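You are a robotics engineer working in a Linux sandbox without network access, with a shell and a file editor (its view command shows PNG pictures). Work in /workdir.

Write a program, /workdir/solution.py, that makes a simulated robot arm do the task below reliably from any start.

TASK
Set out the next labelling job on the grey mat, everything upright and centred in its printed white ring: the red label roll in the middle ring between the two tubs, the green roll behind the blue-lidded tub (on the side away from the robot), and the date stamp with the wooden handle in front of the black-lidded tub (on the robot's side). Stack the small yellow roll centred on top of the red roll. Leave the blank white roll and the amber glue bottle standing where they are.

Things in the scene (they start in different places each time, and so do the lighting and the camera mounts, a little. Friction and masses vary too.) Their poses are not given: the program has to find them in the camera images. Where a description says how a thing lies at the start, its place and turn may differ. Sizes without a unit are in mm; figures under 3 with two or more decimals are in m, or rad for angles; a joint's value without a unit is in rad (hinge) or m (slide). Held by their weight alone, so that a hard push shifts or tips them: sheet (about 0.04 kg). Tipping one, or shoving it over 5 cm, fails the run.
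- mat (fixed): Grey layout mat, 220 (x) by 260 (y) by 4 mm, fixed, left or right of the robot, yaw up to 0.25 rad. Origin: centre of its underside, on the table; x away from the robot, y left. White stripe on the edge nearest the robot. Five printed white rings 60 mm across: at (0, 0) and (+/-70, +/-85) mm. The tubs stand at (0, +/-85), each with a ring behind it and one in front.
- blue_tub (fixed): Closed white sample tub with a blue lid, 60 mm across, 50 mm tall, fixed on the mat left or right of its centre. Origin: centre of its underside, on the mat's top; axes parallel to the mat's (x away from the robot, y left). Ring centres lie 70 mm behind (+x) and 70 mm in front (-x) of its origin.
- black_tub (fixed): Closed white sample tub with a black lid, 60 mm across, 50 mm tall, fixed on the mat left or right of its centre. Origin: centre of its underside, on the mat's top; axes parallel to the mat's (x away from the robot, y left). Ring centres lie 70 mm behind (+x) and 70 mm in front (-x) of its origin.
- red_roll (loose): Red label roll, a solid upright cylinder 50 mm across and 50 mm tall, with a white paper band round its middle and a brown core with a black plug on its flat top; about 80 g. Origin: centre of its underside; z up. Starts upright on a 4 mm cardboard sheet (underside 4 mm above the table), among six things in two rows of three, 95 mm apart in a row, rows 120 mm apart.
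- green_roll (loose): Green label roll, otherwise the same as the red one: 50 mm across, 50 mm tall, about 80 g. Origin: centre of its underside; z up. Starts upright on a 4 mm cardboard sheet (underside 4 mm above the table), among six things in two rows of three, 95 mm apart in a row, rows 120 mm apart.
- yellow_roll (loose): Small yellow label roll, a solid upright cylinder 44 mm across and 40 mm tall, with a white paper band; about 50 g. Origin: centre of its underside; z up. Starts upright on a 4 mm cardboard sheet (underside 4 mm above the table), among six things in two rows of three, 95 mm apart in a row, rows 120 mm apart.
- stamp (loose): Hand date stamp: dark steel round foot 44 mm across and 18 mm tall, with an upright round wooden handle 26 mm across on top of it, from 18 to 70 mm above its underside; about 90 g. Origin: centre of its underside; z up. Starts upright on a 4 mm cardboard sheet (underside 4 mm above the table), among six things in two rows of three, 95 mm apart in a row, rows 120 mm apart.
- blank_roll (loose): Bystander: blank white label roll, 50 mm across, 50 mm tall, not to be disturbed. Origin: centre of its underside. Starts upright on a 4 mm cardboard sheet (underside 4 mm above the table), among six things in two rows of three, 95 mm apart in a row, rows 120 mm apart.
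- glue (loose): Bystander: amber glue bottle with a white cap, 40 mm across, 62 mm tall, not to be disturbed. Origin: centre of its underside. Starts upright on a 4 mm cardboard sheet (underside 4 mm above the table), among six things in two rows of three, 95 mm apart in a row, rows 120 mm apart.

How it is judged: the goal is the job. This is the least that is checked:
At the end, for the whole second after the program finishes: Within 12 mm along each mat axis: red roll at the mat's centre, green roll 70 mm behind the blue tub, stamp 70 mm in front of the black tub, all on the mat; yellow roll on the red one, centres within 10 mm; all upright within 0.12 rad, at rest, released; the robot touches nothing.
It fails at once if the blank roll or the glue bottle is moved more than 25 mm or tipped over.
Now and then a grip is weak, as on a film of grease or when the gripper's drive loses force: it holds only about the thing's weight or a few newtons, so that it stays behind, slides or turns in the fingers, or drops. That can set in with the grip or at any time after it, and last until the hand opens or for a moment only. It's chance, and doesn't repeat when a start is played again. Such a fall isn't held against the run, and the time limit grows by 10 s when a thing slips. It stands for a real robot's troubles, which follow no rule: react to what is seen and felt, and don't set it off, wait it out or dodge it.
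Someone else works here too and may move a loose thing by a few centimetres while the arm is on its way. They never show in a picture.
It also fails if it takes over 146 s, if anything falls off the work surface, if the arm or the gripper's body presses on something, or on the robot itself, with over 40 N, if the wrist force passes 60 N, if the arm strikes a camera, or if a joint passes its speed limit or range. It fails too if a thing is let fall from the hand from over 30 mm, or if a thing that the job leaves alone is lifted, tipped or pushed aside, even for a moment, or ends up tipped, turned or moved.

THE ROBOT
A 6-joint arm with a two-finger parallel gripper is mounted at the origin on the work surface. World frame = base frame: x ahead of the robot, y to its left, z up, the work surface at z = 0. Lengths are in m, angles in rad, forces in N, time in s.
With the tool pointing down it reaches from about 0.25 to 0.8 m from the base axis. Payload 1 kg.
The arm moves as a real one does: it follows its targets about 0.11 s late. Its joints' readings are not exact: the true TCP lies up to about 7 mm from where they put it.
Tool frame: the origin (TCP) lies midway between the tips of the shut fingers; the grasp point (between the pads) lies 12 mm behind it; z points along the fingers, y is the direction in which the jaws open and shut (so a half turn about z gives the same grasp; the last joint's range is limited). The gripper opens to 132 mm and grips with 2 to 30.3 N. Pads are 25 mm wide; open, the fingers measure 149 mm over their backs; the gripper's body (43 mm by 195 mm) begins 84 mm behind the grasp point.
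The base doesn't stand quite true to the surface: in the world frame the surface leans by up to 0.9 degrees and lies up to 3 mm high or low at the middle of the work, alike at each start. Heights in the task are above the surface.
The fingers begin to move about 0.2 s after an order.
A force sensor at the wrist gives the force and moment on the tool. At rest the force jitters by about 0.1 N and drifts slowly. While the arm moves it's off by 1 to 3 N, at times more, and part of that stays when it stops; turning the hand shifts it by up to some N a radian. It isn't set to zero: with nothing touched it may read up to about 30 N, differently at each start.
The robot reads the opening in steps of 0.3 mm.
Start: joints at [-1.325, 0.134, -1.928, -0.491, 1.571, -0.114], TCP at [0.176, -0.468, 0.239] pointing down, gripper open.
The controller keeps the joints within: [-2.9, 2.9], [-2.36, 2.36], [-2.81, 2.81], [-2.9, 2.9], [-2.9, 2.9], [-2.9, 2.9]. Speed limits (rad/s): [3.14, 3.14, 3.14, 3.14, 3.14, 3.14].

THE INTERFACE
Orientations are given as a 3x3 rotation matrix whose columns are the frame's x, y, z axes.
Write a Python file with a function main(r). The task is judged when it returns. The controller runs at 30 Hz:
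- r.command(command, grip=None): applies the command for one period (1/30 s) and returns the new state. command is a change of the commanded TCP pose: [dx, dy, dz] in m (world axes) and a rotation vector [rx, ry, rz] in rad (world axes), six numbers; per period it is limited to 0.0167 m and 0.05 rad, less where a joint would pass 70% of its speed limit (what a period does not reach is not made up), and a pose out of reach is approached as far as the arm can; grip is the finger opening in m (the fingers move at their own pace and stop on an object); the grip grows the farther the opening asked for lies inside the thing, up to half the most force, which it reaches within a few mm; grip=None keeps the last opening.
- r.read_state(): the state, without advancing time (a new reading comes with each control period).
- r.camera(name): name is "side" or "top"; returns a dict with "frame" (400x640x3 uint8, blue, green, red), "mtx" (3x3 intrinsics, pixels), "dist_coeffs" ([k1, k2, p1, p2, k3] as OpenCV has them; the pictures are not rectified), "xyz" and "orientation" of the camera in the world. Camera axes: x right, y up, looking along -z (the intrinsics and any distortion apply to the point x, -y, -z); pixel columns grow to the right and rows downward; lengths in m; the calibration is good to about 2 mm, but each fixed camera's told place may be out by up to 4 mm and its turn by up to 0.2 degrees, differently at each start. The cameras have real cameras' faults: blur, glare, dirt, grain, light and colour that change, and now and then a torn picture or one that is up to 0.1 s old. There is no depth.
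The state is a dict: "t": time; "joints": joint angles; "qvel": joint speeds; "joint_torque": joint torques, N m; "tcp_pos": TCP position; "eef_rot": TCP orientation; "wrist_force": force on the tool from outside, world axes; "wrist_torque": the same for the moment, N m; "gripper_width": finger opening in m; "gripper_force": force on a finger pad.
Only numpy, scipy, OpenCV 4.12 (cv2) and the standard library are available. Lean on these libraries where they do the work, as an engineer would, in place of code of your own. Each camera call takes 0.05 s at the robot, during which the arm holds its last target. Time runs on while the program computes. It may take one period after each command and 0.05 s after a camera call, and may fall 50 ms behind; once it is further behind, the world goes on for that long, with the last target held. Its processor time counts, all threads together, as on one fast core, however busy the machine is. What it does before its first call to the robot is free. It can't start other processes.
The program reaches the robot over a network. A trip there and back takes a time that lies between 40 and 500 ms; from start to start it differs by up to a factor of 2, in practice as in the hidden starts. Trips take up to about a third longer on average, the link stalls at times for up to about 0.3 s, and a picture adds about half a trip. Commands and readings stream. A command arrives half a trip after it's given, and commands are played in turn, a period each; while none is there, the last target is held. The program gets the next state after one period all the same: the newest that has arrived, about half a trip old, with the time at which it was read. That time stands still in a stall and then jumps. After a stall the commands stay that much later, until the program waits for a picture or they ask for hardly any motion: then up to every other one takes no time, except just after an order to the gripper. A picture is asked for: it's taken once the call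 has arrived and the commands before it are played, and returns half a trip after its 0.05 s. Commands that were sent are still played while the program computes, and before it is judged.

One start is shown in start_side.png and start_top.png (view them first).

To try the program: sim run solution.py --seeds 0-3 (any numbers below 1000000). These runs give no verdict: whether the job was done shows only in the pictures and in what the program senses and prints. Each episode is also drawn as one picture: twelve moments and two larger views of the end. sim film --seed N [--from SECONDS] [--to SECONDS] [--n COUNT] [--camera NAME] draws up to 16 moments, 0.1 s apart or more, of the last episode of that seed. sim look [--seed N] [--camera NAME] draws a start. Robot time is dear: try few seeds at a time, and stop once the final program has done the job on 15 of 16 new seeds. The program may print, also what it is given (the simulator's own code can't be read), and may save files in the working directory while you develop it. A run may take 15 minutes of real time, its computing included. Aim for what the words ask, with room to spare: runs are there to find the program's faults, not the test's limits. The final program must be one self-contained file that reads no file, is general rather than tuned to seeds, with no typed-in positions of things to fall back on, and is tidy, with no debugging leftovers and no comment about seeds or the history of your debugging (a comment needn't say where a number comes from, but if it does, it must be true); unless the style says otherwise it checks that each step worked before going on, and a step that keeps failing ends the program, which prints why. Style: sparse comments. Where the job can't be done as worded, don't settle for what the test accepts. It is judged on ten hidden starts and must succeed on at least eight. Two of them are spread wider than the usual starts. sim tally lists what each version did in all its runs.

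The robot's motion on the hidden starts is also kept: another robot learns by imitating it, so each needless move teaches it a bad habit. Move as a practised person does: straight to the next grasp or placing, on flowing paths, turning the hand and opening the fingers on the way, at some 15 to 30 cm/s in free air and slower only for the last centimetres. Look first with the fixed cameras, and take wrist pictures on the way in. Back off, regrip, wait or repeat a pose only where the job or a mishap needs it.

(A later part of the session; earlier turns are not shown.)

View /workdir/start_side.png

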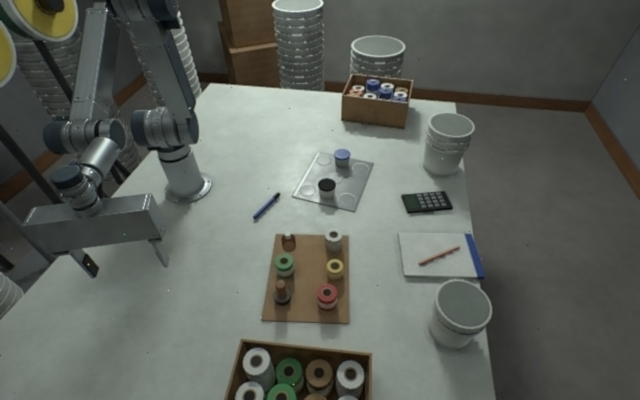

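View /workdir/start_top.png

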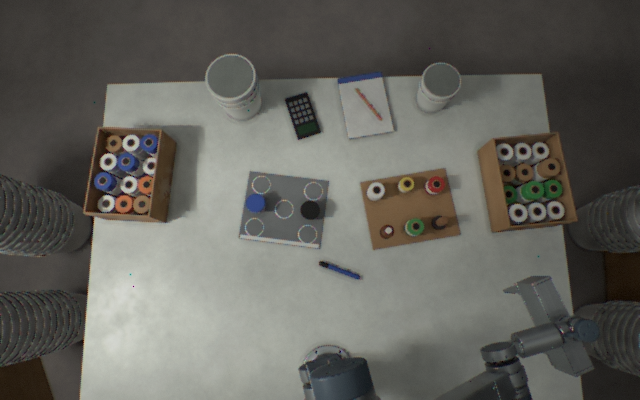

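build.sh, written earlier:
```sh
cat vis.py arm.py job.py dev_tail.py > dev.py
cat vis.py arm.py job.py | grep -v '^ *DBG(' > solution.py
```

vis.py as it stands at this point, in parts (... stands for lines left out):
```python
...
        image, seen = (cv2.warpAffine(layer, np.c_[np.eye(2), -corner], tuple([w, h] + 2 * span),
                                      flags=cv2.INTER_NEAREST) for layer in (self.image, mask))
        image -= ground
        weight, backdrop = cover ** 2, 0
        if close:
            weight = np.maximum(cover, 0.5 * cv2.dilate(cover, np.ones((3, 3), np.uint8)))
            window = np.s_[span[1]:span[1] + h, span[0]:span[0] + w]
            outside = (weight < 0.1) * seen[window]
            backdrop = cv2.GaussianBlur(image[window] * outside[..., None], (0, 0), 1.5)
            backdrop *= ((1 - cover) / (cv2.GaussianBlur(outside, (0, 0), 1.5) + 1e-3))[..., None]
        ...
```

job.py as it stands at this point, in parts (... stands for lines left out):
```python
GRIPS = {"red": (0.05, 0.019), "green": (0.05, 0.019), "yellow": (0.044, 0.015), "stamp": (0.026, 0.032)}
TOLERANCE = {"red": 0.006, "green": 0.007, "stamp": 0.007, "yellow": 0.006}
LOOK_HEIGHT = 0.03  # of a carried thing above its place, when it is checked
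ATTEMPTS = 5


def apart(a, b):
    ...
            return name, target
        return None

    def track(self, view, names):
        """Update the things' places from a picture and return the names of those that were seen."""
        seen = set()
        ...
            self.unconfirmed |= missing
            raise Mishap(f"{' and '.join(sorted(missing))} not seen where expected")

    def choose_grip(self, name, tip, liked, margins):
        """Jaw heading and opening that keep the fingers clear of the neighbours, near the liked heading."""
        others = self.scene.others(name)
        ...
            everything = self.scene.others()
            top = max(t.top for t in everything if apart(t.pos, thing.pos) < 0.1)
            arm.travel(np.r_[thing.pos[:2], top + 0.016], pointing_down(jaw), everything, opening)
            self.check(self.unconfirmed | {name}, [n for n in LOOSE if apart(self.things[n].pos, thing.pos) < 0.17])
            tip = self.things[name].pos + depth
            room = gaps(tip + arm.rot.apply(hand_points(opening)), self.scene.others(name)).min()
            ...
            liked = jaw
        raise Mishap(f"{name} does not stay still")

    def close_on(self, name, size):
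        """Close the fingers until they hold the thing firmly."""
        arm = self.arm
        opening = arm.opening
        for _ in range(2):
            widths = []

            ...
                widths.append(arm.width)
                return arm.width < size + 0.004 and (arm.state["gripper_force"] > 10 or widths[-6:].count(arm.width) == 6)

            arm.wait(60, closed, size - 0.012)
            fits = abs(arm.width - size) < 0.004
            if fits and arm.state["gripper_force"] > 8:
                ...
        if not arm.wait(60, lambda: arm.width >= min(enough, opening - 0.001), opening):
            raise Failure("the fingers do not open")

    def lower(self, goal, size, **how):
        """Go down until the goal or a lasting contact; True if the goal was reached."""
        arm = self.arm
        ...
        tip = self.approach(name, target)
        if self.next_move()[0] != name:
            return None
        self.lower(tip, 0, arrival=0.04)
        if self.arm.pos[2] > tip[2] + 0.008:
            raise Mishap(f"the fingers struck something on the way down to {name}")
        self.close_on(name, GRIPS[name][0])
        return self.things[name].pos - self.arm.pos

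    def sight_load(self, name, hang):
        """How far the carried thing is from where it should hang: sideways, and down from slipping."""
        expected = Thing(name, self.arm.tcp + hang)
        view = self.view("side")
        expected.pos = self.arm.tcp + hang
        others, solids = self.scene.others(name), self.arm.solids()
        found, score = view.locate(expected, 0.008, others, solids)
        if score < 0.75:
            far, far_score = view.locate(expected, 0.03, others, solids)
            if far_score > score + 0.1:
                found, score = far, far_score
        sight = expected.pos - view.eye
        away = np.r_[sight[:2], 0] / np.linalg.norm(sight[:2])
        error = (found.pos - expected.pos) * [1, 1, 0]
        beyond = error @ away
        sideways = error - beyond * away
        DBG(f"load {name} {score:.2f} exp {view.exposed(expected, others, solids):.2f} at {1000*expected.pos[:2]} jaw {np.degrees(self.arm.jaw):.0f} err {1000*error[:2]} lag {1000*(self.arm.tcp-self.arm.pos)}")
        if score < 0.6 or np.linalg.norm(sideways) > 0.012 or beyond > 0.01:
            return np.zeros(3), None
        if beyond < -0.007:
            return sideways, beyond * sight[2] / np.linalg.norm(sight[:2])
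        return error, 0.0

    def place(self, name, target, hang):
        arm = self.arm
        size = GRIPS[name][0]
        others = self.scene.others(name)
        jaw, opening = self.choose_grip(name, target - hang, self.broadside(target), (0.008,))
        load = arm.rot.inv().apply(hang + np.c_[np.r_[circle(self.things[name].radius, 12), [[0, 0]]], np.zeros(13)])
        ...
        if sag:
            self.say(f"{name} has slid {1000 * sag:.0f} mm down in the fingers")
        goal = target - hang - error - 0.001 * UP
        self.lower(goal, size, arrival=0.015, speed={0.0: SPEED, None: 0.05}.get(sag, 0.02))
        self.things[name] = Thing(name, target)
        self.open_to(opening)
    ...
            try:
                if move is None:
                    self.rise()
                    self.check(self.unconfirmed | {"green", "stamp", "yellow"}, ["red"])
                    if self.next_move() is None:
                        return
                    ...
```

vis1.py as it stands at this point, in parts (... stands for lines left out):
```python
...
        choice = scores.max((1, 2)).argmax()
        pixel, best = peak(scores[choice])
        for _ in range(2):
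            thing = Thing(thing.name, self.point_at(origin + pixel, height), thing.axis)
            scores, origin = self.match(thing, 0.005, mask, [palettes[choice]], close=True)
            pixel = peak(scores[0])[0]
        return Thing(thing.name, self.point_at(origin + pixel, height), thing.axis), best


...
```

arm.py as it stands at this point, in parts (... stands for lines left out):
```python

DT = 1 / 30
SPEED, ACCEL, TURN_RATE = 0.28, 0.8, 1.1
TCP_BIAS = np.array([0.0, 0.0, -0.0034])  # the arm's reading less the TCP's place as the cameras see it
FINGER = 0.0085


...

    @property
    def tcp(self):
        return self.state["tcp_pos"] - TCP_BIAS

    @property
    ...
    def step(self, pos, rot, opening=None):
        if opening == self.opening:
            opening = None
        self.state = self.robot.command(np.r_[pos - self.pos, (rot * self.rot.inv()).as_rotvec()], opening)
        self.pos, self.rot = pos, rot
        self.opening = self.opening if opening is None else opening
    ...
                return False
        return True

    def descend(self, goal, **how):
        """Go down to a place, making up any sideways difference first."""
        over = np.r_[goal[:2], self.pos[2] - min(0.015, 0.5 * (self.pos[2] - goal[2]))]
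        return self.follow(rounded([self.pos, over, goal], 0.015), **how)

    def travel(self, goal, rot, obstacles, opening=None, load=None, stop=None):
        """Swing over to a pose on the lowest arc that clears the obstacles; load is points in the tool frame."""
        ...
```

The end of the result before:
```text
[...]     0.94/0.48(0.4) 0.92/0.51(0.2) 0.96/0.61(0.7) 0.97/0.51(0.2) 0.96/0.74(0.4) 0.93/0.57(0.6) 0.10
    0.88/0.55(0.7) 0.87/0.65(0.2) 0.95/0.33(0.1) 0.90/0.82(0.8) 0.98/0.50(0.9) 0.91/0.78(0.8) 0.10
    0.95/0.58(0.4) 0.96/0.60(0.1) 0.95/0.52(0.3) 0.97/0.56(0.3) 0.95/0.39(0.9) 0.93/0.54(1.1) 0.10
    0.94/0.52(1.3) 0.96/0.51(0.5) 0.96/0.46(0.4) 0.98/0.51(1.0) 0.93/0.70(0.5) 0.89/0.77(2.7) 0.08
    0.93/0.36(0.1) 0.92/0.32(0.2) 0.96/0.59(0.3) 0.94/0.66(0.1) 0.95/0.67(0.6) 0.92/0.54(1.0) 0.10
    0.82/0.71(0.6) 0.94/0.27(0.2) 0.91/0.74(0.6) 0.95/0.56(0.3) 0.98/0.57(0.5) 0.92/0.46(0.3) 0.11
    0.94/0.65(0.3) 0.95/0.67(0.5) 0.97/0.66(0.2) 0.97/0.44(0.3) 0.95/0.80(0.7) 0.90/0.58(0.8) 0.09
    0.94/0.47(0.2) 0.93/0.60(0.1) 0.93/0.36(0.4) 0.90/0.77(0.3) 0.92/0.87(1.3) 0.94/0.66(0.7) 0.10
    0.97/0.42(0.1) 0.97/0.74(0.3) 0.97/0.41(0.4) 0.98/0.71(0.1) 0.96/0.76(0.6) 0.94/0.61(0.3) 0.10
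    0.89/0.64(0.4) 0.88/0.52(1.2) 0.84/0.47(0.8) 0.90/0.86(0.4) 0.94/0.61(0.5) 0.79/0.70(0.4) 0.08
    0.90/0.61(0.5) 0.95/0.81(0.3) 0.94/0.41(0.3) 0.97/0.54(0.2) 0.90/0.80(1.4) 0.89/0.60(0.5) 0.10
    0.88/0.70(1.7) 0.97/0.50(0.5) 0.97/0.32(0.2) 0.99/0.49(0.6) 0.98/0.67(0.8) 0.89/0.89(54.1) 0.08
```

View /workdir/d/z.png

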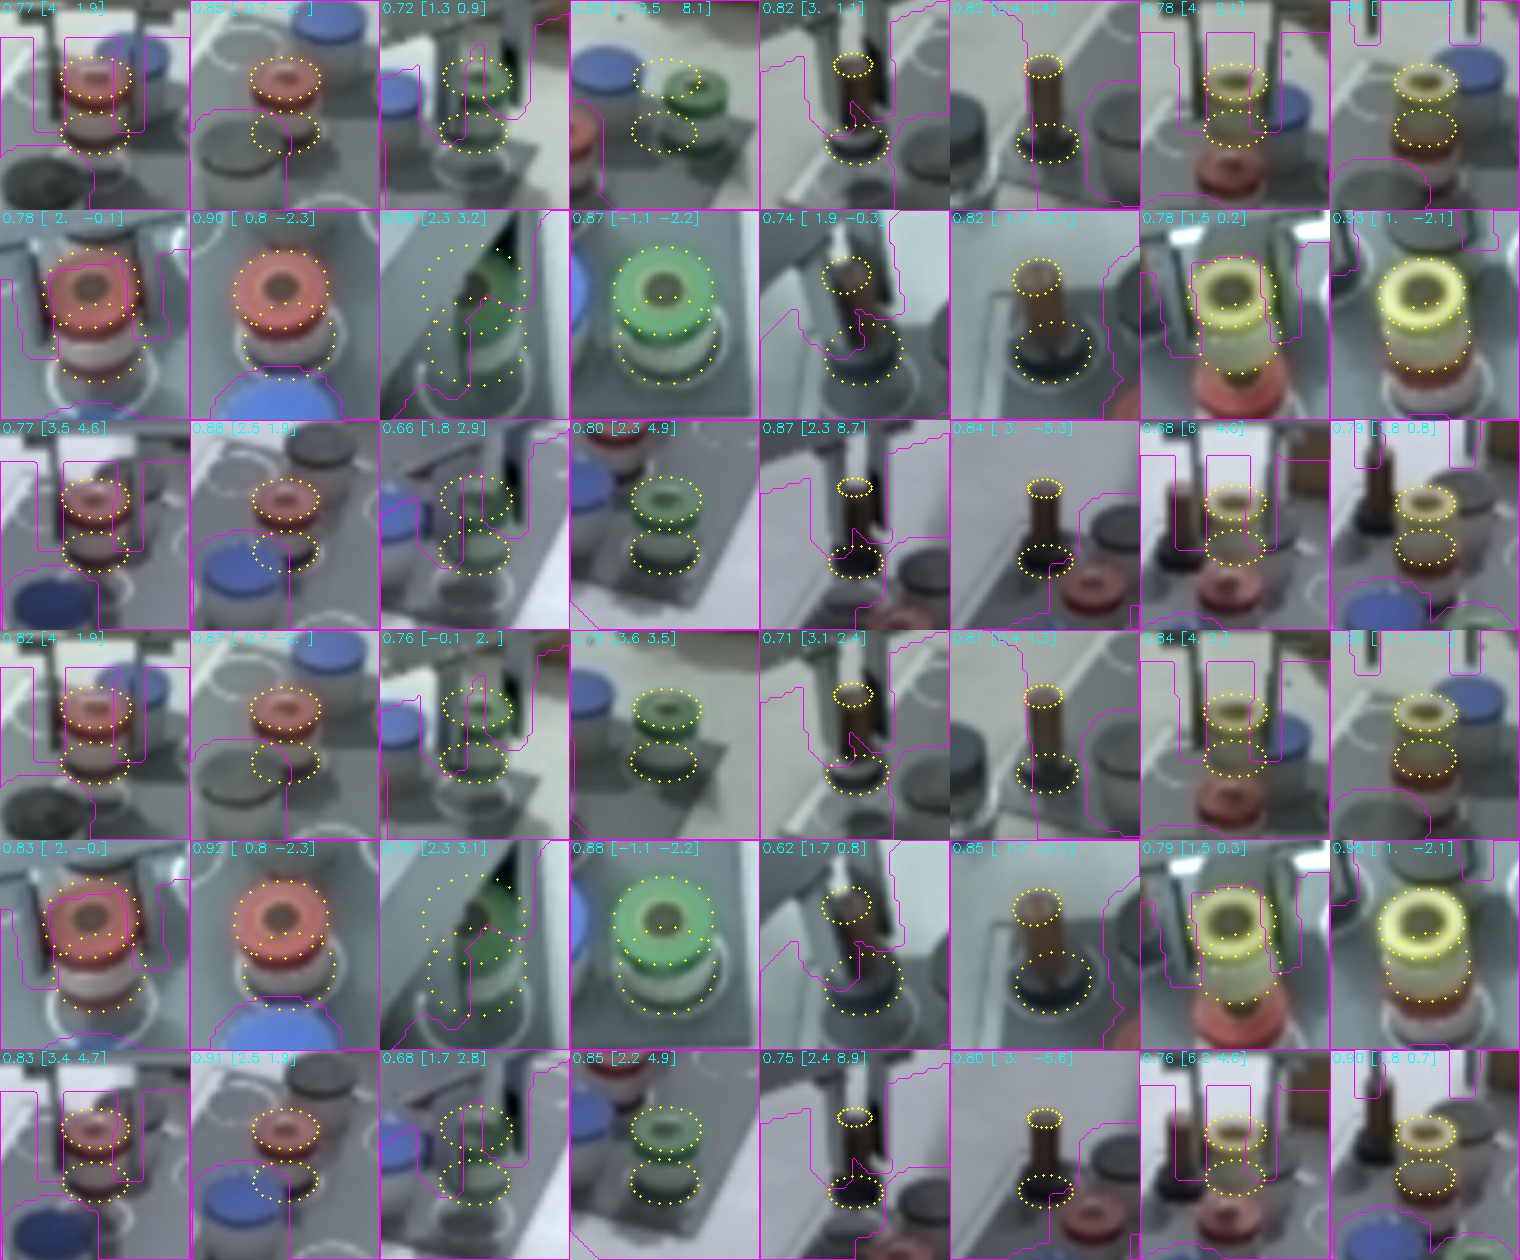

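```bash
cd /workdir; cp vis2.py vis.py; rm vis0.py vis1.py vis2.py; python3 - <<'E'
s=open('vis.py').read()
s=s.replace("""        weight, backdrop = cover ** 2, 0
        if close:
            weight = np.maximum(cover, 0.5 * cv2.dilate(cover, np.ones((3, 3), np.uint8)))
""","""        weight, backdrop = cover ** 2, 0
        if close or thing.name in ("stamp", "glue"):  # these two are told by their outline
            weight = np.maximum(cover, 0.5 * cv2.dilate(cover, np.ones((3, 3), np.uint8)))
        if close:
""")
s=s.replace("""        for _ in range(2):
            thing = Thing(thing.name, self.point_at(origin + pixel, height), thing.axis)
            scores, origin = self.match(thing, 0.005, mask, [palettes[choice]], close=True)
            pixel = peak(scores[0])[0]
        return Thing(thing.name, self.point_at(origin + pixel, height), thing.axis), best
""","""        thing = Thing(thing.name, self.point_at(origin + pixel, height), thing.axis)
        scores, origin = self.match(thing, 0.004, mask, [palettes[choice]], close=True)
        return Thing(thing.name, self.point_at(origin + peak(scores[0])[0], height), thing.axis), best
""")
open('vis.py','w').write(s)

s=open('arm.py').read()
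s=s.replace("TCP_BIAS = np.array([0.0, 0.0, -0.0034])  # the arm's reading less the TCP's place as the cameras see it\n","ARM_ERROR = (0.0033, -0.0015, 0.0034)  # true TCP less its reading: outward, round the base, up\n")
s=s.replace('''def box(''','''def arm_error(pos):
    return np.r_[turn2(np.arctan2(pos[1], pos[0])) @ ARM_ERROR[:2], ARM_ERROR[2]]


def box(''')
s=s.replace('self.state["tcp_pos"] - TCP_BIAS','self.state["tcp_pos"] + arm_error(self.state["tcp_pos"])')
s=s.replace("""        self.state = self.robot.command(np.r_[pos - self.pos, (rot""","""        shift = pos - arm_error(pos) - (self.pos - arm_error(self.pos))
        self.state = self.robot.command(np.r_[shift, (rot""")
s=s.replace('''    def descend(self, goal, **how):
        """Go down to a place, making up any sideways difference first."""
        over = np.r_[goal[:2], self.pos[2] - min(0.015, 0.5 * (self.pos[2] - goal[2]))]
        return self.follow(rounded([self.pos, over, goal], 0.015), **how)
''','''    def descend(self, goal, close_to=None, **how):
        """Go down to a place, making up any sideways difference first; the fingers may start closing on arrival."""
        over = np.r_[goal[:2], self.pos[2] - min(0.015, 0.5 * (self.pos[2] - goal[2]))]
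        path = rounded([self.pos, over, goal], 0.015)
        openings = None if close_to is None else np.where(path[:, 2] < goal[2] + 0.005, close_to, self.opening)
        return self.follow(path, openings=openings, **how)
''')
open('arm.py','w').write(s)

s=open('job.py').read()
a=s.index("    def track("); b=s.index("    def choose_grip")
s=s[:a]+'''    def track(self, view, names, wary=()):
        """Update the things' places from a picture and return the scores of those that were seen."""
        seen = {}
        solids = self.arm.solids()
        for name in names:
            thing, others = self.things[name], self.scene.others(name)
            if view.exposed(thing, others, solids) < (0.3 if name in wary else 0.6):
                continue
            found, score = view.locate(thing, 0.006, others, solids)
            shifted = False
            if score < (0.9 if name in wary else 0.75):
                far, far_score = view.locate(thing, 0.07, others, solids)
                shifted = far_score > max(0.75, score + (0.06 if name in wary else 0.15))
                if shifted:
                    found, score = far, far_score
                    self.say(f"{name} has moved by {1000 * apart(found.pos, thing.pos):.0f} mm")
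            DBG(f"track {'top ' if view.eye[2]>1 else 'side'} {name} {score:.2f} exp {view.exposed(thing, others, solids):.2f} d {1000*(found.pos-thing.pos)[:2]}")
            if score > 0.68:
                seen[name] = score
                if shifted or name in JOBS:
                    self.things[name] = found
        return seen

    def check(self, needed, also=()):
        """See the needed things and those just set down, with the top camera too where the side one leaves doubt."""
        needed = set(needed) | self.unconfirmed
        seen = self.track(self.view("side"), [name for name in LOOSE if name in needed or name in also], needed)
        doubtful = [name for name in sorted(needed) if name not in seen or name in self.unconfirmed
                    and (seen[name] < 0.78 or apart(self.things[name].pos, self.target(name)) > FORCE)]
        if doubtful:
            seen |= self.track(self.view("top"), doubtful)
        self.unconfirmed = needed - set(seen)
        if self.unconfirmed:
            raise Mishap(f"{' and '.join(sorted(self.unconfirmed))} not seen where expected")

'''+s[b:]
s=s.replace("self.check(self.unconfirmed | {name}, ","self.check([name], ").replace('self.check(self.unconfirmed | {"green", "stamp", "yellow"}, ["red"])','self.check([], JOBS)')
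s=s.replace('''        self.lower(tip, 0, arrival=0.04)
        if self.arm.pos[2] > tip[2] + 0.008:
            raise Mishap(f"the fingers struck something on the way down to {name}")
        self.close_on(name, GRIPS[name][0])
''','''        size, opening = GRIPS[name][0], self.arm.opening
        if not self.lower(tip, arrival=0.04, close_to=size - SQUEEZE):
            raise Mishap(f"the fingers struck something on the way down to {name}")
        self.close_on(name, size, opening)
''')
s=s.replace("def close_on(self, name, size):","def close_on(self, name, size, opening):").replace("        opening = arm.opening\n        for _ in range(2):","        for _ in range(2):").replace("size - 0.012)","size - SQUEEZE)")
s=s.replace("ATTEMPTS = 5\n","SQUEEZE = 0.012\nATTEMPTS = 5\nFORCE=-1\n")
a=s.index("    def lower("); b=s.index("    def pick(")
s=s[:a]+'''    def lower(self, goal, **how):
        """Go down to the goal; False if a lasting contact comes well before it."""
        arm = self.arm
        for _ in range(3):
            rest = arm.upward_force
            if arm.descend(goal, stop=lambda: arm.upward_force > rest + 5, **how) or arm.tcp[2] < goal[2] + 0.004:
                return True
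            arm.follow(rounded([arm.pos, np.r_[arm.pos[:2], max(arm.tcp[2] - 0.0005, arm.pos[2])]], 0))
            if not arm.wait(8, lambda: arm.upward_force < rest + 1.5):
                break
        return False

'''+s[b:]
a=s.index("    def sight_load("); b=s.index("    def place(")
s=s[:a]+'''    def sight_load(self, name, hang):
        """How far the carried thing is from where it should hang: level, and down from slipping (None if unseen)."""
        view = self.view("side")
        expected = Thing(name, self.arm.tcp + hang)
        others, solids = self.scene.others(name), self.arm.solids()
        found, score = view.locate(expected, 0.006, others, solids)
        if score < 0.75:
            far, far_score = view.locate(expected, 0.03, others, solids)
            if far_score > score + 0.1:
                found, score = far, far_score
        sight = expected.pos - view.eye
        axes = turn2(np.arctan2(sight[1], sight[0]))
        beyond, sideways = (found.pos - expected.pos)[:2] @ axes
        DBG(f"load {name} {score:.2f} exp {view.exposed(expected, others, solids):.2f} at {1000*expected.pos[:2]} jaw {np.degrees(self.arm.jaw):.0f} err {1000*(found.pos - expected.pos)[:2]}")
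        if score < 0.6 or abs(sideways) > 0.012 or beyond > 0.012:
            return np.zeros(3), None
        # A thing that hangs lower looks nearer to the camera.
        sag = beyond * sight[2] / np.linalg.norm(sight[:2]) if beyond < -0.008 else 0.0
        noise = np.array([1.0 if sag else 0.003, 0.001]) * (1 if view.exposed(expected, others, solids) > 0.6 else 1.8)
        # The fingers centre the thing between them, so the error lies mostly along the jaws.
        jaws = turn2(self.arm.jaw)
        prior = jaws @ np.diag([0.0035, 0.0018]) ** 2 @ jaws.T
        error = prior @ np.linalg.solve(prior + axes @ np.diag(noise) ** 2 @ axes.T, axes @ [beyond, sideways])
        DBG(f"used {1000*error}")
        return np.r_[error, 0], sag

'''+s[b:]
s=s.replace("self.lower(goal, size, arrival=0.015","self.lower(goal, arrival=0.015")
open('job.py','w').write(s)
E
sh build.sh; sim run dev.py --seeds 3-10 > d/o1.txt; grep -vE "\. grip|track side (blank|glue)|drawn" d/o1.txt
```

```text
seed 3: ran (33.07 s, 0.8 s of it while the program computed)
  peaks (forces smoothed over 0.04 s; joint_speed as a share of its limit): {'wrist_N': 5.65, 'joint_speed': 0.36}
  printed:
    log 57940
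          . track side red 0.91 exp 1.00 d [-0.8  0.2]
          . track side stamp 0.92 exp 0.92 d [-0.5  0.3]
          . load red 0.85 exp 0.82 at [ 518.9 -224.2] jaw -169 err [-1.2  1.5]
          . used [-0.9  0.3]
      8.0 s  red set down
          . track side red 0.94 exp 0.96 d [0.9 0. ]
          . track side green 0.76 exp 0.95 d [-0.6  0.9]
          . track side yellow 0.95 exp 0.86 d [0.5 0.1]
          . track side stamp 0.92 exp 0.92 d [-0.   0.3]
          . track top  red 0.93 exp 1.00 d [ 1.2 -1.2]
          . load green 0.63 exp 0.26 at [ 585.7 -136.7] jaw -117 err [4.4 3.3]
          . used [2.8 2.4]
     15.7 s  green set down
          . track side green 0.89 exp 1.00 d [-0.4 -0.8]
          . track side stamp 0.80 exp 0.82 d [-0.2  1.1]
          . track top  green 0.89 exp 0.99 d [ 1.4 -1.1]
          . load stamp 0.82 exp 0.39 at [ 452.8 -312.2] jaw -122 err [1.9 3.3]
          . used [1.6 1.9]
     22.9 s  stamp set down
          . track side yellow 0.92 exp 1.00 d [-0.3 -0. ]
          . track side stamp 0.84 exp 1.00 d [ 0.9 -2.3]
          . track top  stamp 0.84 exp 1.00 d [-0.1  2.4]
          . load yellow 0.73 exp 0.86 at [ 521.  -225.1] jaw -169 err [0.2 1.2]
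          . used [0.3 0.4]
     30.5 s  yellow set down
          . track side green 0.88 exp 1.00 d [-1.5  1.1]
          . track side yellow 0.91 exp 1.00 d [0.4 0.1]
          . track side stamp 0.84 exp 1.00 d [ 0.7 -1.9]
     31.7 s  done; off centre as seen: red 2.4 mm, green 1.0 mm, stamp 2.4 mm, yellow 0.4 mm
seed 4: ran (61.92 s, 3.57 s of it while the program computed)
  peaks (forces smoothed over 0.04 s; joint_speed as a share of its limit): {'wrist_N': 5.85, 'joint_speed': 0.44}
  printed:
    log 35013
          . track side red 0.80 exp 0.98 d [0.4 0.1]
          . track side green 0.90 exp 1.00 d [ 0.1 -0.5]
          . track side yellow 0.89 exp 1.00 d [ 0.2 -0. ]
          . track side stamp 0.73 exp 0.99 d [-1.5  9.9]
          . load red 0.75 exp 0.80 at [508.5 290.1] jaw -172 err [-5.4 -4.6]
          . used [-5.3 -1.7]
      8.2 s  red set down
          . track side red 0.84 exp 0.76 d [4.5 3.8]
          . track side green 0.84 exp 1.00 d [0.4 0.5]
          . track side yellow 0.93 exp 1.00 d [0.3 0.3]
          . track top  red 0.93 exp 1.00 d [-1.8 -1.9]
          . load green 0.84 exp 0.37 at [563.  193.3] jaw -130 err [-1.9 -3.5]
          . used [-1.6 -1.5]
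     16.1 s  green set down
          . track side yellow 0.91 exp 1.00 d [-0.2 -0.3]
          . track side stamp 0.77 exp 0.98 d [ 2.1 -8.8]
          . track top  green 0.91 exp 1.00 d [-0.   1.6]
          . track side yellow 0.91 exp 1.00 d [-0. -0.]
          . track side stamp 0.73 exp 1.00 d [0.3 0.4]
          . load stamp 0.75 exp 0.41 at [456.9 385.9] jaw -133 err [-2.7  2.1]
          . used [-1.5 -0.6]
     24.8 s  stamp set down
          . track side yellow 0.74 exp 1.00 d [ 0.1 -0.6]
          . track side stamp 0.86 exp 0.88 d [ 1.2 -0.2]
          . track top  stamp 0.84 exp 1.00 d [-3.9 -1.5]
          . load yellow 0.60 exp 0.77 at [511.7 290.1] jaw -172 err [-4.4 -2. ]
          . used [-4.2 -0.9]
     32.8 s  yellow set down
          . track side green 0.79 exp 1.00 d [-0.4  1.1]
     33.7 s  yellow has moved by 70 mm
          . track side yellow 0.82 exp 1.00 d [69.  12.8]
          . track side stamp 0.87 exp 0.93 d [2.5 2.2]
          . track side red 0.73 exp 0.77 d [-3.5  7.2]
          . track side green 0.78 exp 1.00 d [-0.3  0.1]
          . track side yellow 0.80 exp 0.76 d [1.8 0.8]
          . track side stamp 0.86 exp 0.95 d [0.3 0.3]
          . track side red 0.72 exp 0.81 d [ 1.1 -0.3]
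          . track side green 0.77 exp 1.00 d [0.1 0. ]
          . track side yellow 0.82 exp 0.99 d [-3.4 -1.8]
          . track side stamp 0.86 exp 0.77 d [-0.  -0.8]
          . load red 0.75 exp 0.34 at [510.  290.4] jaw -217 err [-5.3  0.2]
          . used [-3.9  1.4]
     41.3 s  red set down
          . track side red 0.76 exp 0.74 d [-3.   3.9]
          . track side green 0.78 exp 1.00 d [-0.   0.1]
          . track side yellow 0.80 exp 0.74 d [11.3  1.6]
          . track side stamp 0.83 exp 0.93 d [-0.6  0.9]
          . track side red 0.78 exp 0.76 d [-1.  -0.7]
          . track side green 0.77 exp 1.00 d [-0.1 -0.1]
          . track side yellow 0.78 exp 0.71 d [16. -6.]
          . track side stamp 0.82 exp 0.95 d [0.  0.1]
          . track side red 0.76 exp 0.75 d [0.8 0.7]
          . track side green 0.77 exp 1.00 d [ 0.1 -0. ]
          . track side yellow 0.78 exp 0.70 d [11.5 -2.8]
          . track side red 0.75 exp 0.76 d [ 0.4 -0.2]
          . track side green 0.77 exp 1.00 d [-0.4  0. ]
          . track side yellow 0.76 exp 0.71 d [-0.5 -2.2]
     47.3 s  poor grip on yellow: 32 mm, 0 N
     47.8 s  no firm grip on yellow
          . search yellow 0.72 [575.  376.1  -1.5] [0. 0. 1.]
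          . track side red 0.78 exp 0.76 d [1.5 0.2]
          . track side yellow 0.77 exp 0.67 d [12.2  0.3]
          . track side stamp 0.83 exp 0.96 d [-0.3  0.5]
          . track side red 0.76 exp 0.77 d [-1.   0.3]
          . track side yellow 0.77 exp 0.69 d [18.6 -6.1]
          . track side stamp 0.85 exp 0.94 d [ 0.2 -0.6]
          . track side red 0.77 exp 0.77 d [0.4 0.5]
     51.9 s  yellow has moved by 32 mm
          . track side yellow 0.83 exp 0.65 d [-31.4   7.4]
          . track side stamp 0.84 exp 0.96 d [ 0.1 -0.5]
          . track side red 0.77 exp 0.77 d [ 0.2 -0.7]
     52.8 s  yellow has moved by 40 mm
          . track side yellow 0.81 exp 0.61 d [39.  -8.4]
          . track side stamp 0.85 exp 0.95 d [-0.  0.]
          . track side red 0.78 exp 0.77 d [0.4 0.4]
     53.6 s  yellow has moved by 39 mm
          . track side yellow 0.85 exp 0.65 d [-38.6   8.1]
          . track side stamp 0.85 exp 0.95 d [-0.1  0.4]
     53.6 s  yellow does not stay still
          . search yellow 0.72 [574.7 376.7  -1.5] [0. 0. 1.]
          . track side red 0.76 exp 0.77 d [-1.1  0.5]
          . track side yellow 0.78 exp 0.65 d [18.4 -3.2]
          . track side stamp 0.84 exp 0.94 d [0.1 0.1]
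          . track side red 0.77 exp 0.78 d [ 0.8 -1. ]
          . track side yellow 0.75 exp 0.68 d [16.5 -2.5]
          . track side stamp 0.82 exp 0.96 d [ 0.2 -0.5]
          . track side red 0.78 exp 0.77 d [0.2 0.2]
     57.5 s  yellow has moved by 35 mm
          . track side yellow 0.84 exp 0.64 d [-34.8   6.4]
          . track side stamp 0.85 exp 0.95 d [-0.  -0.1]
          . track side red 0.77 exp 0.77 d [-0.  -0.4]
          . track side yellow 0.78 exp 0.65 d [18.7 -5.8]
          . track side stamp 0.84 exp 0.96 d [-0.3  0.4]
          . track side red 0.77 exp 0.77 d [-0.3  0.9]
          . track side yellow 0.73 exp 0.69 d [17.6 -0.5]
          . track side stamp 0.85 exp 0.95 d [-0.1  0.1]
     59.0 s  yellow does not stay still
          . search yellow 0.72 [574.8 377.6  -1.5] [0. 0. 1.]
    Stopped: yellow is not in place after 5 attempts
seed 5: ran (39.47 s, 0.78 s of it while the program computed)
  peaks (forces smoothed over 0.04 s; joint_speed as a share of its limit): {'wrist_N': 6.75, 'joint_speed': 0.3}
  printed:
    log 17314
          . track side red 0.93 exp 1.00 d [-0.   1.3]
          . track side green 0.94 exp 1.00 d [-0.3 -0.4]
          . track side yellow 0.97 exp 0.87 d [-0.2  0.5]
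          . load red 0.88 exp 0.77 at [ 495.  -270.9] jaw -165 err [-0.1  1.2]
          . used [0.1 0.4]
      9.8 s  red set down
          . track side red 0.88 exp 0.99 d [-0.4 -0.7]
          . track side green 0.96 exp 0.99 d [-0.1  0.1]
          . track side yellow 0.95 exp 1.00 d [-0.  -0.6]
          . track side stamp 0.92 exp 0.61 d [-3.   1.5]
          . track top  red 0.94 exp 1.00 d [ 0.4 -0.8]
          . load green 0.86 exp 0.41 at [ 571.  -191.5] jaw -130 err [-1.9  0.8]
          . used [-1.2 -0.6]
     18.1 s  green set down
          . track side green 0.92 exp 1.00 d [1.8 0.9]
          . track side yellow 0.57 exp 1.00 d [-0.8  2. ]
          . track side stamp 0.84 exp 0.86 d [2.  0.9]
          . track top  green 0.87 exp 1.00 d [ 1.1 -0.8]
          . load stamp 0.79 exp 0.48 at [ 415.2 -347.6] jaw -132 err [-0.1  1.1]
          . used [0.2 0.3]
     27.6 s  stamp set down
          . track side yellow 0.95 exp 1.00 d [0.1 0.3]
          . track side stamp 0.85 exp 1.00 d [ 2.  -3.7]
          . track top  stamp 0.90 exp 1.00 d [-1.   3.6]
          . load yellow 0.88 exp 0.84 at [ 492.8 -270.7] jaw -165 err [-1.3  2.5]
          . used [-0.7  0.6]
     36.8 s  yellow set down
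          . track side green 0.91 exp 1.00 d [-1.1  0.7]
          . track side yellow 0.92 exp 1.00 d [ 1.1 -0.4]
          . track side stamp 0.82 exp 1.00 d [ 1.3 -3.9]
     38.1 s  done; off centre as seen: red 1.5 mm, green 1.9 mm, stamp 4.6 mm, yellow 1.2 mm
seed 6: ran (36.68 s, 1.27 s of it while the program computed)
  peaks (forces smoothed over 0.04 s; joint_speed as a share of its limit): {'wrist_N': 10.33, 'joint_speed': 0.4}
  printed:
    log 97855
          . track side red 0.78 exp 0.97 d [0.7 0. ]
          . track side green 0.90 exp 1.00 d [0.3 0.1]
          . track side yellow 0.86 exp 1.00 d [0.1 0.1]
          . load red 0.87 exp 0.84 at [542.4 128.4] jaw -174 err [-1.8 -0.3]
          . used [-1.7 -0.2]
      7.8 s  red set down
          . track side red 0.88 exp 0.61 d [1.4 0.4]
          . track side green 0.94 exp 0.96 d [-0.2  0.2]
          . track side yellow 0.90 exp 1.00 d [0.3 0.9]
          . track side stamp 0.87 exp 1.00 d [ 0.3 -0.3]
          . track top  red 0.95 exp 1.00 d [-1.   0.9]
          . load green 0.82 exp 0.31 at [607.2  37.9] jaw -125 err [4.5 1.7]
          . used [3.  2.1]
     15.2 s  green set down
          . track side stamp 0.86 exp 0.98 d [-0.9  1.2]
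          . track top  green 0.87 exp 0.99 d [-2.6  1.8]
     19.6 s  stamp slipped out of the fingers
          . search stamp 0.79 [ 588.  -290.     3.6] [0. 0. 1.]
          . track side stamp 0.88 exp 0.97 d [-0.3  0.7]
          . load stamp 0.79 exp 0.39 at [477.6 215.6] jaw -126 err [0.1 0.3]
          . used [0.1 0.1]
     27.1 s  stamp set down
          . track side yellow 0.77 exp 1.00 d [ 1.1 -0.7]
          . track top  stamp 0.84 exp 1.00 d [-3.2  0. ]
          . load yellow 0.77 exp 0.81 at [543.  127.7] jaw -174 err [-4.2 37.1]
     34.1 s  yellow set down
          . track side green 0.85 exp 1.00 d [0.6 1.6]
          . track side yellow 0.78 exp 1.00 d [-2. -1.]
          . track side stamp 0.85 exp 0.97 d [ 4.7 -0.4]
     35.3 s  done; off centre as seen: red 1.3 mm, green 3.9 mm, stamp 1.5 mm, yellow 2.2 mm
seed 7: ran (39.37 s, 0.98 s of it while the program computed)
  peaks (forces smoothed over 0.04 s; joint_speed as a share of its limit): {'wrist_N': 10.7, 'joint_speed': 0.35}
  printed:
    log 00927
          . track side red 0.82 exp 0.99 d [-0.3  0.7]
          . track side green 0.87 exp 0.85 d [-1.   0.9]
          . track side yellow 0.77 exp 1.00 d [ 1.1 -0.1]
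          . track side stamp 0.78 exp 0.89 d [ 0.3 -1.7]
          . load red 0.74 exp 0.79 at [ 424.6 -261.1] jaw -160 err [-1.1  0.5]
          . used [-0.8 -0.1]
     10.0 s  red set down
          . track side red 0.89 exp 0.99 d [ 0.  -1.3]
          . track side green 0.76 exp 0.86 d [-0.1  1.3]
          . track side yellow 0.81 exp 1.00 d [0.  0.1]
          . track side stamp 0.77 exp 0.81 d [-1.1  8. ]
          . track top  red 0.96 exp 1.00 d [ 0.7 -1. ]
          . load green 0.77 exp 0.49 at [ 504.8 -185.6] jaw -131 err [0.1 0.4]
          . used [0.1 0.1]
     18.7 s  green set down
     21.8 s  green has moved by 41 mm
          . track side green 0.82 exp 1.00 d [-23.8  33.7]
          . track side stamp 0.77 exp 0.98 d [ 0.9 -6.4]
     22.2 s  green has moved by 44 mm
          . track top  green 0.91 exp 0.88 d [ 25.6 -35.7]
          . load stamp 0.61 exp 0.56 at [ 344.8 -338.9] jaw -134 err [-0.1 -2.1]
          . used [-0.6 -0.8]
     28.2 s  stamp set down
          . track side yellow 0.75 exp 1.00 d [-0.3  0.3]
          . track side stamp 0.81 exp 1.00 d [ 3.9 -2.9]
          . track top  stamp 0.85 exp 1.00 d [-0.5  1.8]
          . load yellow 0.62 exp 0.85 at [ 425.4 -263.7] jaw -160 err [-1.8 -1.2]
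          . used [-1.8 -0.8]
     36.7 s  yellow set down
          . track side green 0.72 exp 1.00 d [-1.1  1.5]
          . track side yellow 0.81 exp 1.00 d [ 1.5 -0.3]
          . track side stamp 0.75 exp 1.00 d [ 1.6 -1.6]
     38.0 s  done; off centre as seen: red 2.5 mm, green 0.8 mm, stamp 5.6 mm, yellow 1.6 mm
seed 8: ran (62.43 s, 2.65 s of it while the program computed)
  peaks (forces smoothed over 0.04 s; joint_speed as a share of its limit): {'wrist_N': 9.35, 'joint_speed': 0.38}
  printed:
    log 37836
          . track side red 0.84 exp 1.00 d [-0.   0.2]
          . track side green 0.92 exp 0.94 d [0.7 0.3]
          . track side yellow 0.90 exp 1.00 d [-0.  -0.4]
          . load red 0.85 exp 0.81 at [495.7 307.1] jaw -172 err [-1. -3.]
          . used [-1.2 -0.9]
      8.5 s  red set down
          . track side green 0.76 exp 1.00 d [-0.7  0.3]
          . track side yellow 0.90 exp 1.00 d [-0.  -0.1]
          . track side stamp 0.84 exp 1.00 d [ 0.2 -0.2]
          . track top  red 0.92 exp 1.00 d [0.4 0.8]
          . load green 0.71 exp 0.24 at [555.8 399.2] jaw -115 err [9.9 1.5]
          . used [5.8 4.1]
     16.9 s  green set down
          . track side green 0.84 exp 1.00 d [-5.  -3.2]
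          . track side yellow 0.90 exp 1.00 d [0. 0.]
          . track side stamp 0.85 exp 0.95 d [-0.4  1.1]
          . track top  green 0.90 exp 0.98 d [-1.4 -0.9]
          . track side red 0.85 exp 0.67 d [ 1.2 -1.5]
          . track side green 0.80 exp 0.74 d [0.5 1.5]
          . track side yellow 0.90 exp 1.00 d [-0.  0.]
          . track side stamp 0.85 exp 0.92 d [-0.  0.]
          . load stamp 0.70 exp 0.39 at [438.2 212.8] jaw -115 err [0.6 0.1]
          . used [0.3 0.3]
     31.4 s  stamp set down
          . track side yellow 0.78 exp 1.00 d [-0.2  0.3]
          . track side stamp 0.81 exp 1.00 d [ 0.  -0.2]
          . track top  stamp 0.84 exp 1.00 d [-1.8 -1.3]
          . load yellow 0.65 exp 0.75 at [498.6 305.1] jaw -172 err [-1.1 -7.3]
          . used [-1.7 -2.1]
     40.0 s  yellow set down
          . track side green 0.77 exp 1.00 d [2.4 0.5]
     41.0 s  yellow has moved by 68 mm
          . track side yellow 0.82 exp 1.00 d [-66.8  12.1]
          . track side stamp 0.87 exp 1.00 d [1.5 0.8]
          . track side red 0.75 exp 0.65 d [-0.8  6.9]
          . track side green 0.83 exp 1.00 d [-0.2 -0.3]
          . track side yellow 0.83 exp 0.97 d [1.  0.4]
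          . track side stamp 0.85 exp 1.00 d [-0.   0.1]
          . track side red 0.75 exp 0.72 d [0.2 0.2]
          . track side green 0.78 exp 0.99 d [0.1 0.1]
          . track side yellow 0.84 exp 0.79 d [-3.  1.]
          . track side stamp 0.86 exp 1.00 d [ 0. -0.]
          . load red 0.68 exp 0.53 at [496.5 306.9] jaw -142 err [ 1.5 -2.9]
          . used [ 0.7 -0. ]
     46.7 s  red set down
          . track side red 0.76 exp 0.66 d [0.7 0.6]
          . track side green 0.88 exp 1.00 d [-1.   0.3]
          . track side yellow 0.84 exp 0.95 d [ 1.9 -0.9]
          . track side stamp 0.85 exp 1.00 d [-0.1  0.1]
          . track top  red 0.47 exp 1.00 d [9.7 7.1]
     49.8 s  poor grip on yellow: 32 mm, 0 N
     50.3 s  no firm grip on yellow
          . search yellow 0.75 [414.8 389.2  -0.4] [0. 0. 1.]
          . track side red 0.77 exp 0.67 d [-0.1 -0.1]
          . track side green 0.86 exp 1.00 d [-0.2  0.3]
          . track side yellow 0.84 exp 0.91 d [6.3 1.9]
     54.6 s  poor grip on yellow: 32 mm, 0 N
     55.1 s  no firm grip on yellow
          . search yellow 0.75 [414.9 389.1  -0.4] [0. 0. 1.]
          . track side red 0.77 exp 0.67 d [-0.1  0.2]
          . track side green 0.86 exp 1.00 d [0.  0.1]
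          . track side yellow 0.84 exp 0.91 d [1.6 1.2]
     59.0 s  poor grip on yellow: 32 mm, 0 N
     59.4 s  no firm grip on yellow
          . search yellow 0.75 [414.7 389.2  -0.4] [0. 0. 1.]
    Stopped: yellow is not in place after 5 attempts
seed 9: ran (34.06 s, 0.73 s of it while the program computed)
  peaks (forces smoothed over 0.04 s; joint_speed as a share of its limit): {'wrist_N': 8.86, 'joint_speed': 0.46}
  printed:
    log 09148
          . track side red 0.89 exp 0.80 d [-0.1  1.6]
          . track side green 0.70 exp 1.00 d [-0.5  1.4]
          . track side stamp 0.84 exp 0.95 d [-0.6  1.8]
          . load red 0.88 exp 0.79 at [ 483.3 -252. ] jaw -162 err [1.7 2.8]
          . used [2.  1.3]
      9.7 s  red set down
          . track side red 0.85 exp 0.97 d [1.1 0. ]
          . track side green 0.96 exp 0.92 d [ 0.4 -0.9]
          . track side yellow 0.97 exp 1.00 d [ 0.2 -0.2]
          . track top  red 0.90 exp 1.00 d [-0.4 -1.2]
          . load green 0.65 exp 0.33 at [ 563.1 -328.8] jaw -116 err [1.6 2.7]
          . used [1.2 1.5]
     16.8 s  green set down
          . track side green 0.93 exp 1.00 d [2.3 1.2]
          . track side stamp 0.83 exp 0.88 d [-0.2  1. ]
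          . track top  green 0.87 exp 1.00 d [ 0.3 -0.9]
          . load stamp 0.86 exp 0.40 at [ 404.2 -176.9] jaw -120 err [2.5 1.6]
          . used [1.6 1.7]
     25.0 s  stamp set down
          . track side yellow 0.97 exp 1.00 d [-0.1  0. ]
          . track side stamp 0.70 exp 1.00 d [ 3.4 -0.7]
          . track top  stamp 0.83 exp 1.00 d [-1.4  0.6]
          . load yellow 0.93 exp 0.84 at [ 484.  -253.1] jaw -162 err [1.3 2.4]
          . used [1.6 1.1]
     31.5 s  yellow set down
          . track side green 0.90 exp 1.00 d [-0.4  1.1]
          . track side yellow 0.96 exp 1.00 d [ 0.1 -0.6]
     32.7 s  done; off centre as seen: red 1.3 mm, green 2.6 mm, stamp 1.9 mm, yellow 0.6 mm
seed 10: ran (36.77 s, 1.27 s of it while the program computed)
  peaks (forces smoothed over 0.04 s; joint_speed as a share of its limit): {'wrist_N': 10.87, 'joint_speed': 0.41}
  printed:
    log 84885
          . track side red 0.92 exp 1.00 d [0.2 0.6]
          . track side yellow 0.93 exp 1.00 d [ 0.2 -0.2]
          . load red 0.85 exp 0.84 at [545.7  98.5] jaw -173 err [-0.7 -0.7]
          . used [-0.7 -0.3]
      8.3 s  red set down
          . track side red 0.84 exp 0.57 d [1.3 0.6]
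          . track side green 0.94 exp 1.00 d [-0.   0.3]
          . track side stamp 0.79 exp 1.00 d [-0.  -0.8]
          . track top  red 0.96 exp 1.00 d [ 0.7 -0.5]
          . load green 0.77 exp 0.38 at [601.5   2.5] jaw -131 err [-1.6  0.2]
          . used [-1.1 -0.6]
     14.8 s  green set down
          . track side stamp 0.84 exp 0.95 d [-0.5  1.1]
          . track top  green 0.88 exp 0.99 d [3.7 1.6]
     18.7 s  stamp slipped out of the fingers
          . search stamp 0.77 [ 622.9 -228.2    2.8] [0. 0. 1.]
          . track side stamp 0.86 exp 0.95 d [-0.5 -0.1]
          . load stamp 0.80 exp 0.41 at [490.7 191.8] jaw -133 err [0.1 1.3]
          . used [0.2 0.3]
     25.7 s  stamp set down
          . track side yellow 0.86 exp 1.00 d [0.  0.4]
          . track side stamp 0.81 exp 1.00 d [1.5 0.6]
          . track top  stamp 0.86 exp 1.00 d [-3.  -0.7]
          . load yellow 0.72 exp 0.82 at [547.6  96.7] jaw -173 err [-2.7 -2.1]
          . used [-2.6 -0.8]
     34.2 s  yellow set down
          . track side green 0.61 exp 1.00 d [-0.4  0.8]
          . track side yellow 0.90 exp 1.00 d [3.1 0.3]
          . track side stamp 0.87 exp 0.82 d [3.9 0.3]
     35.4 s  done; off centre as seen: red 2.0 mm, green 4.0 mm, stamp 2.4 mm, yellow 3.1 mm
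8 run
```

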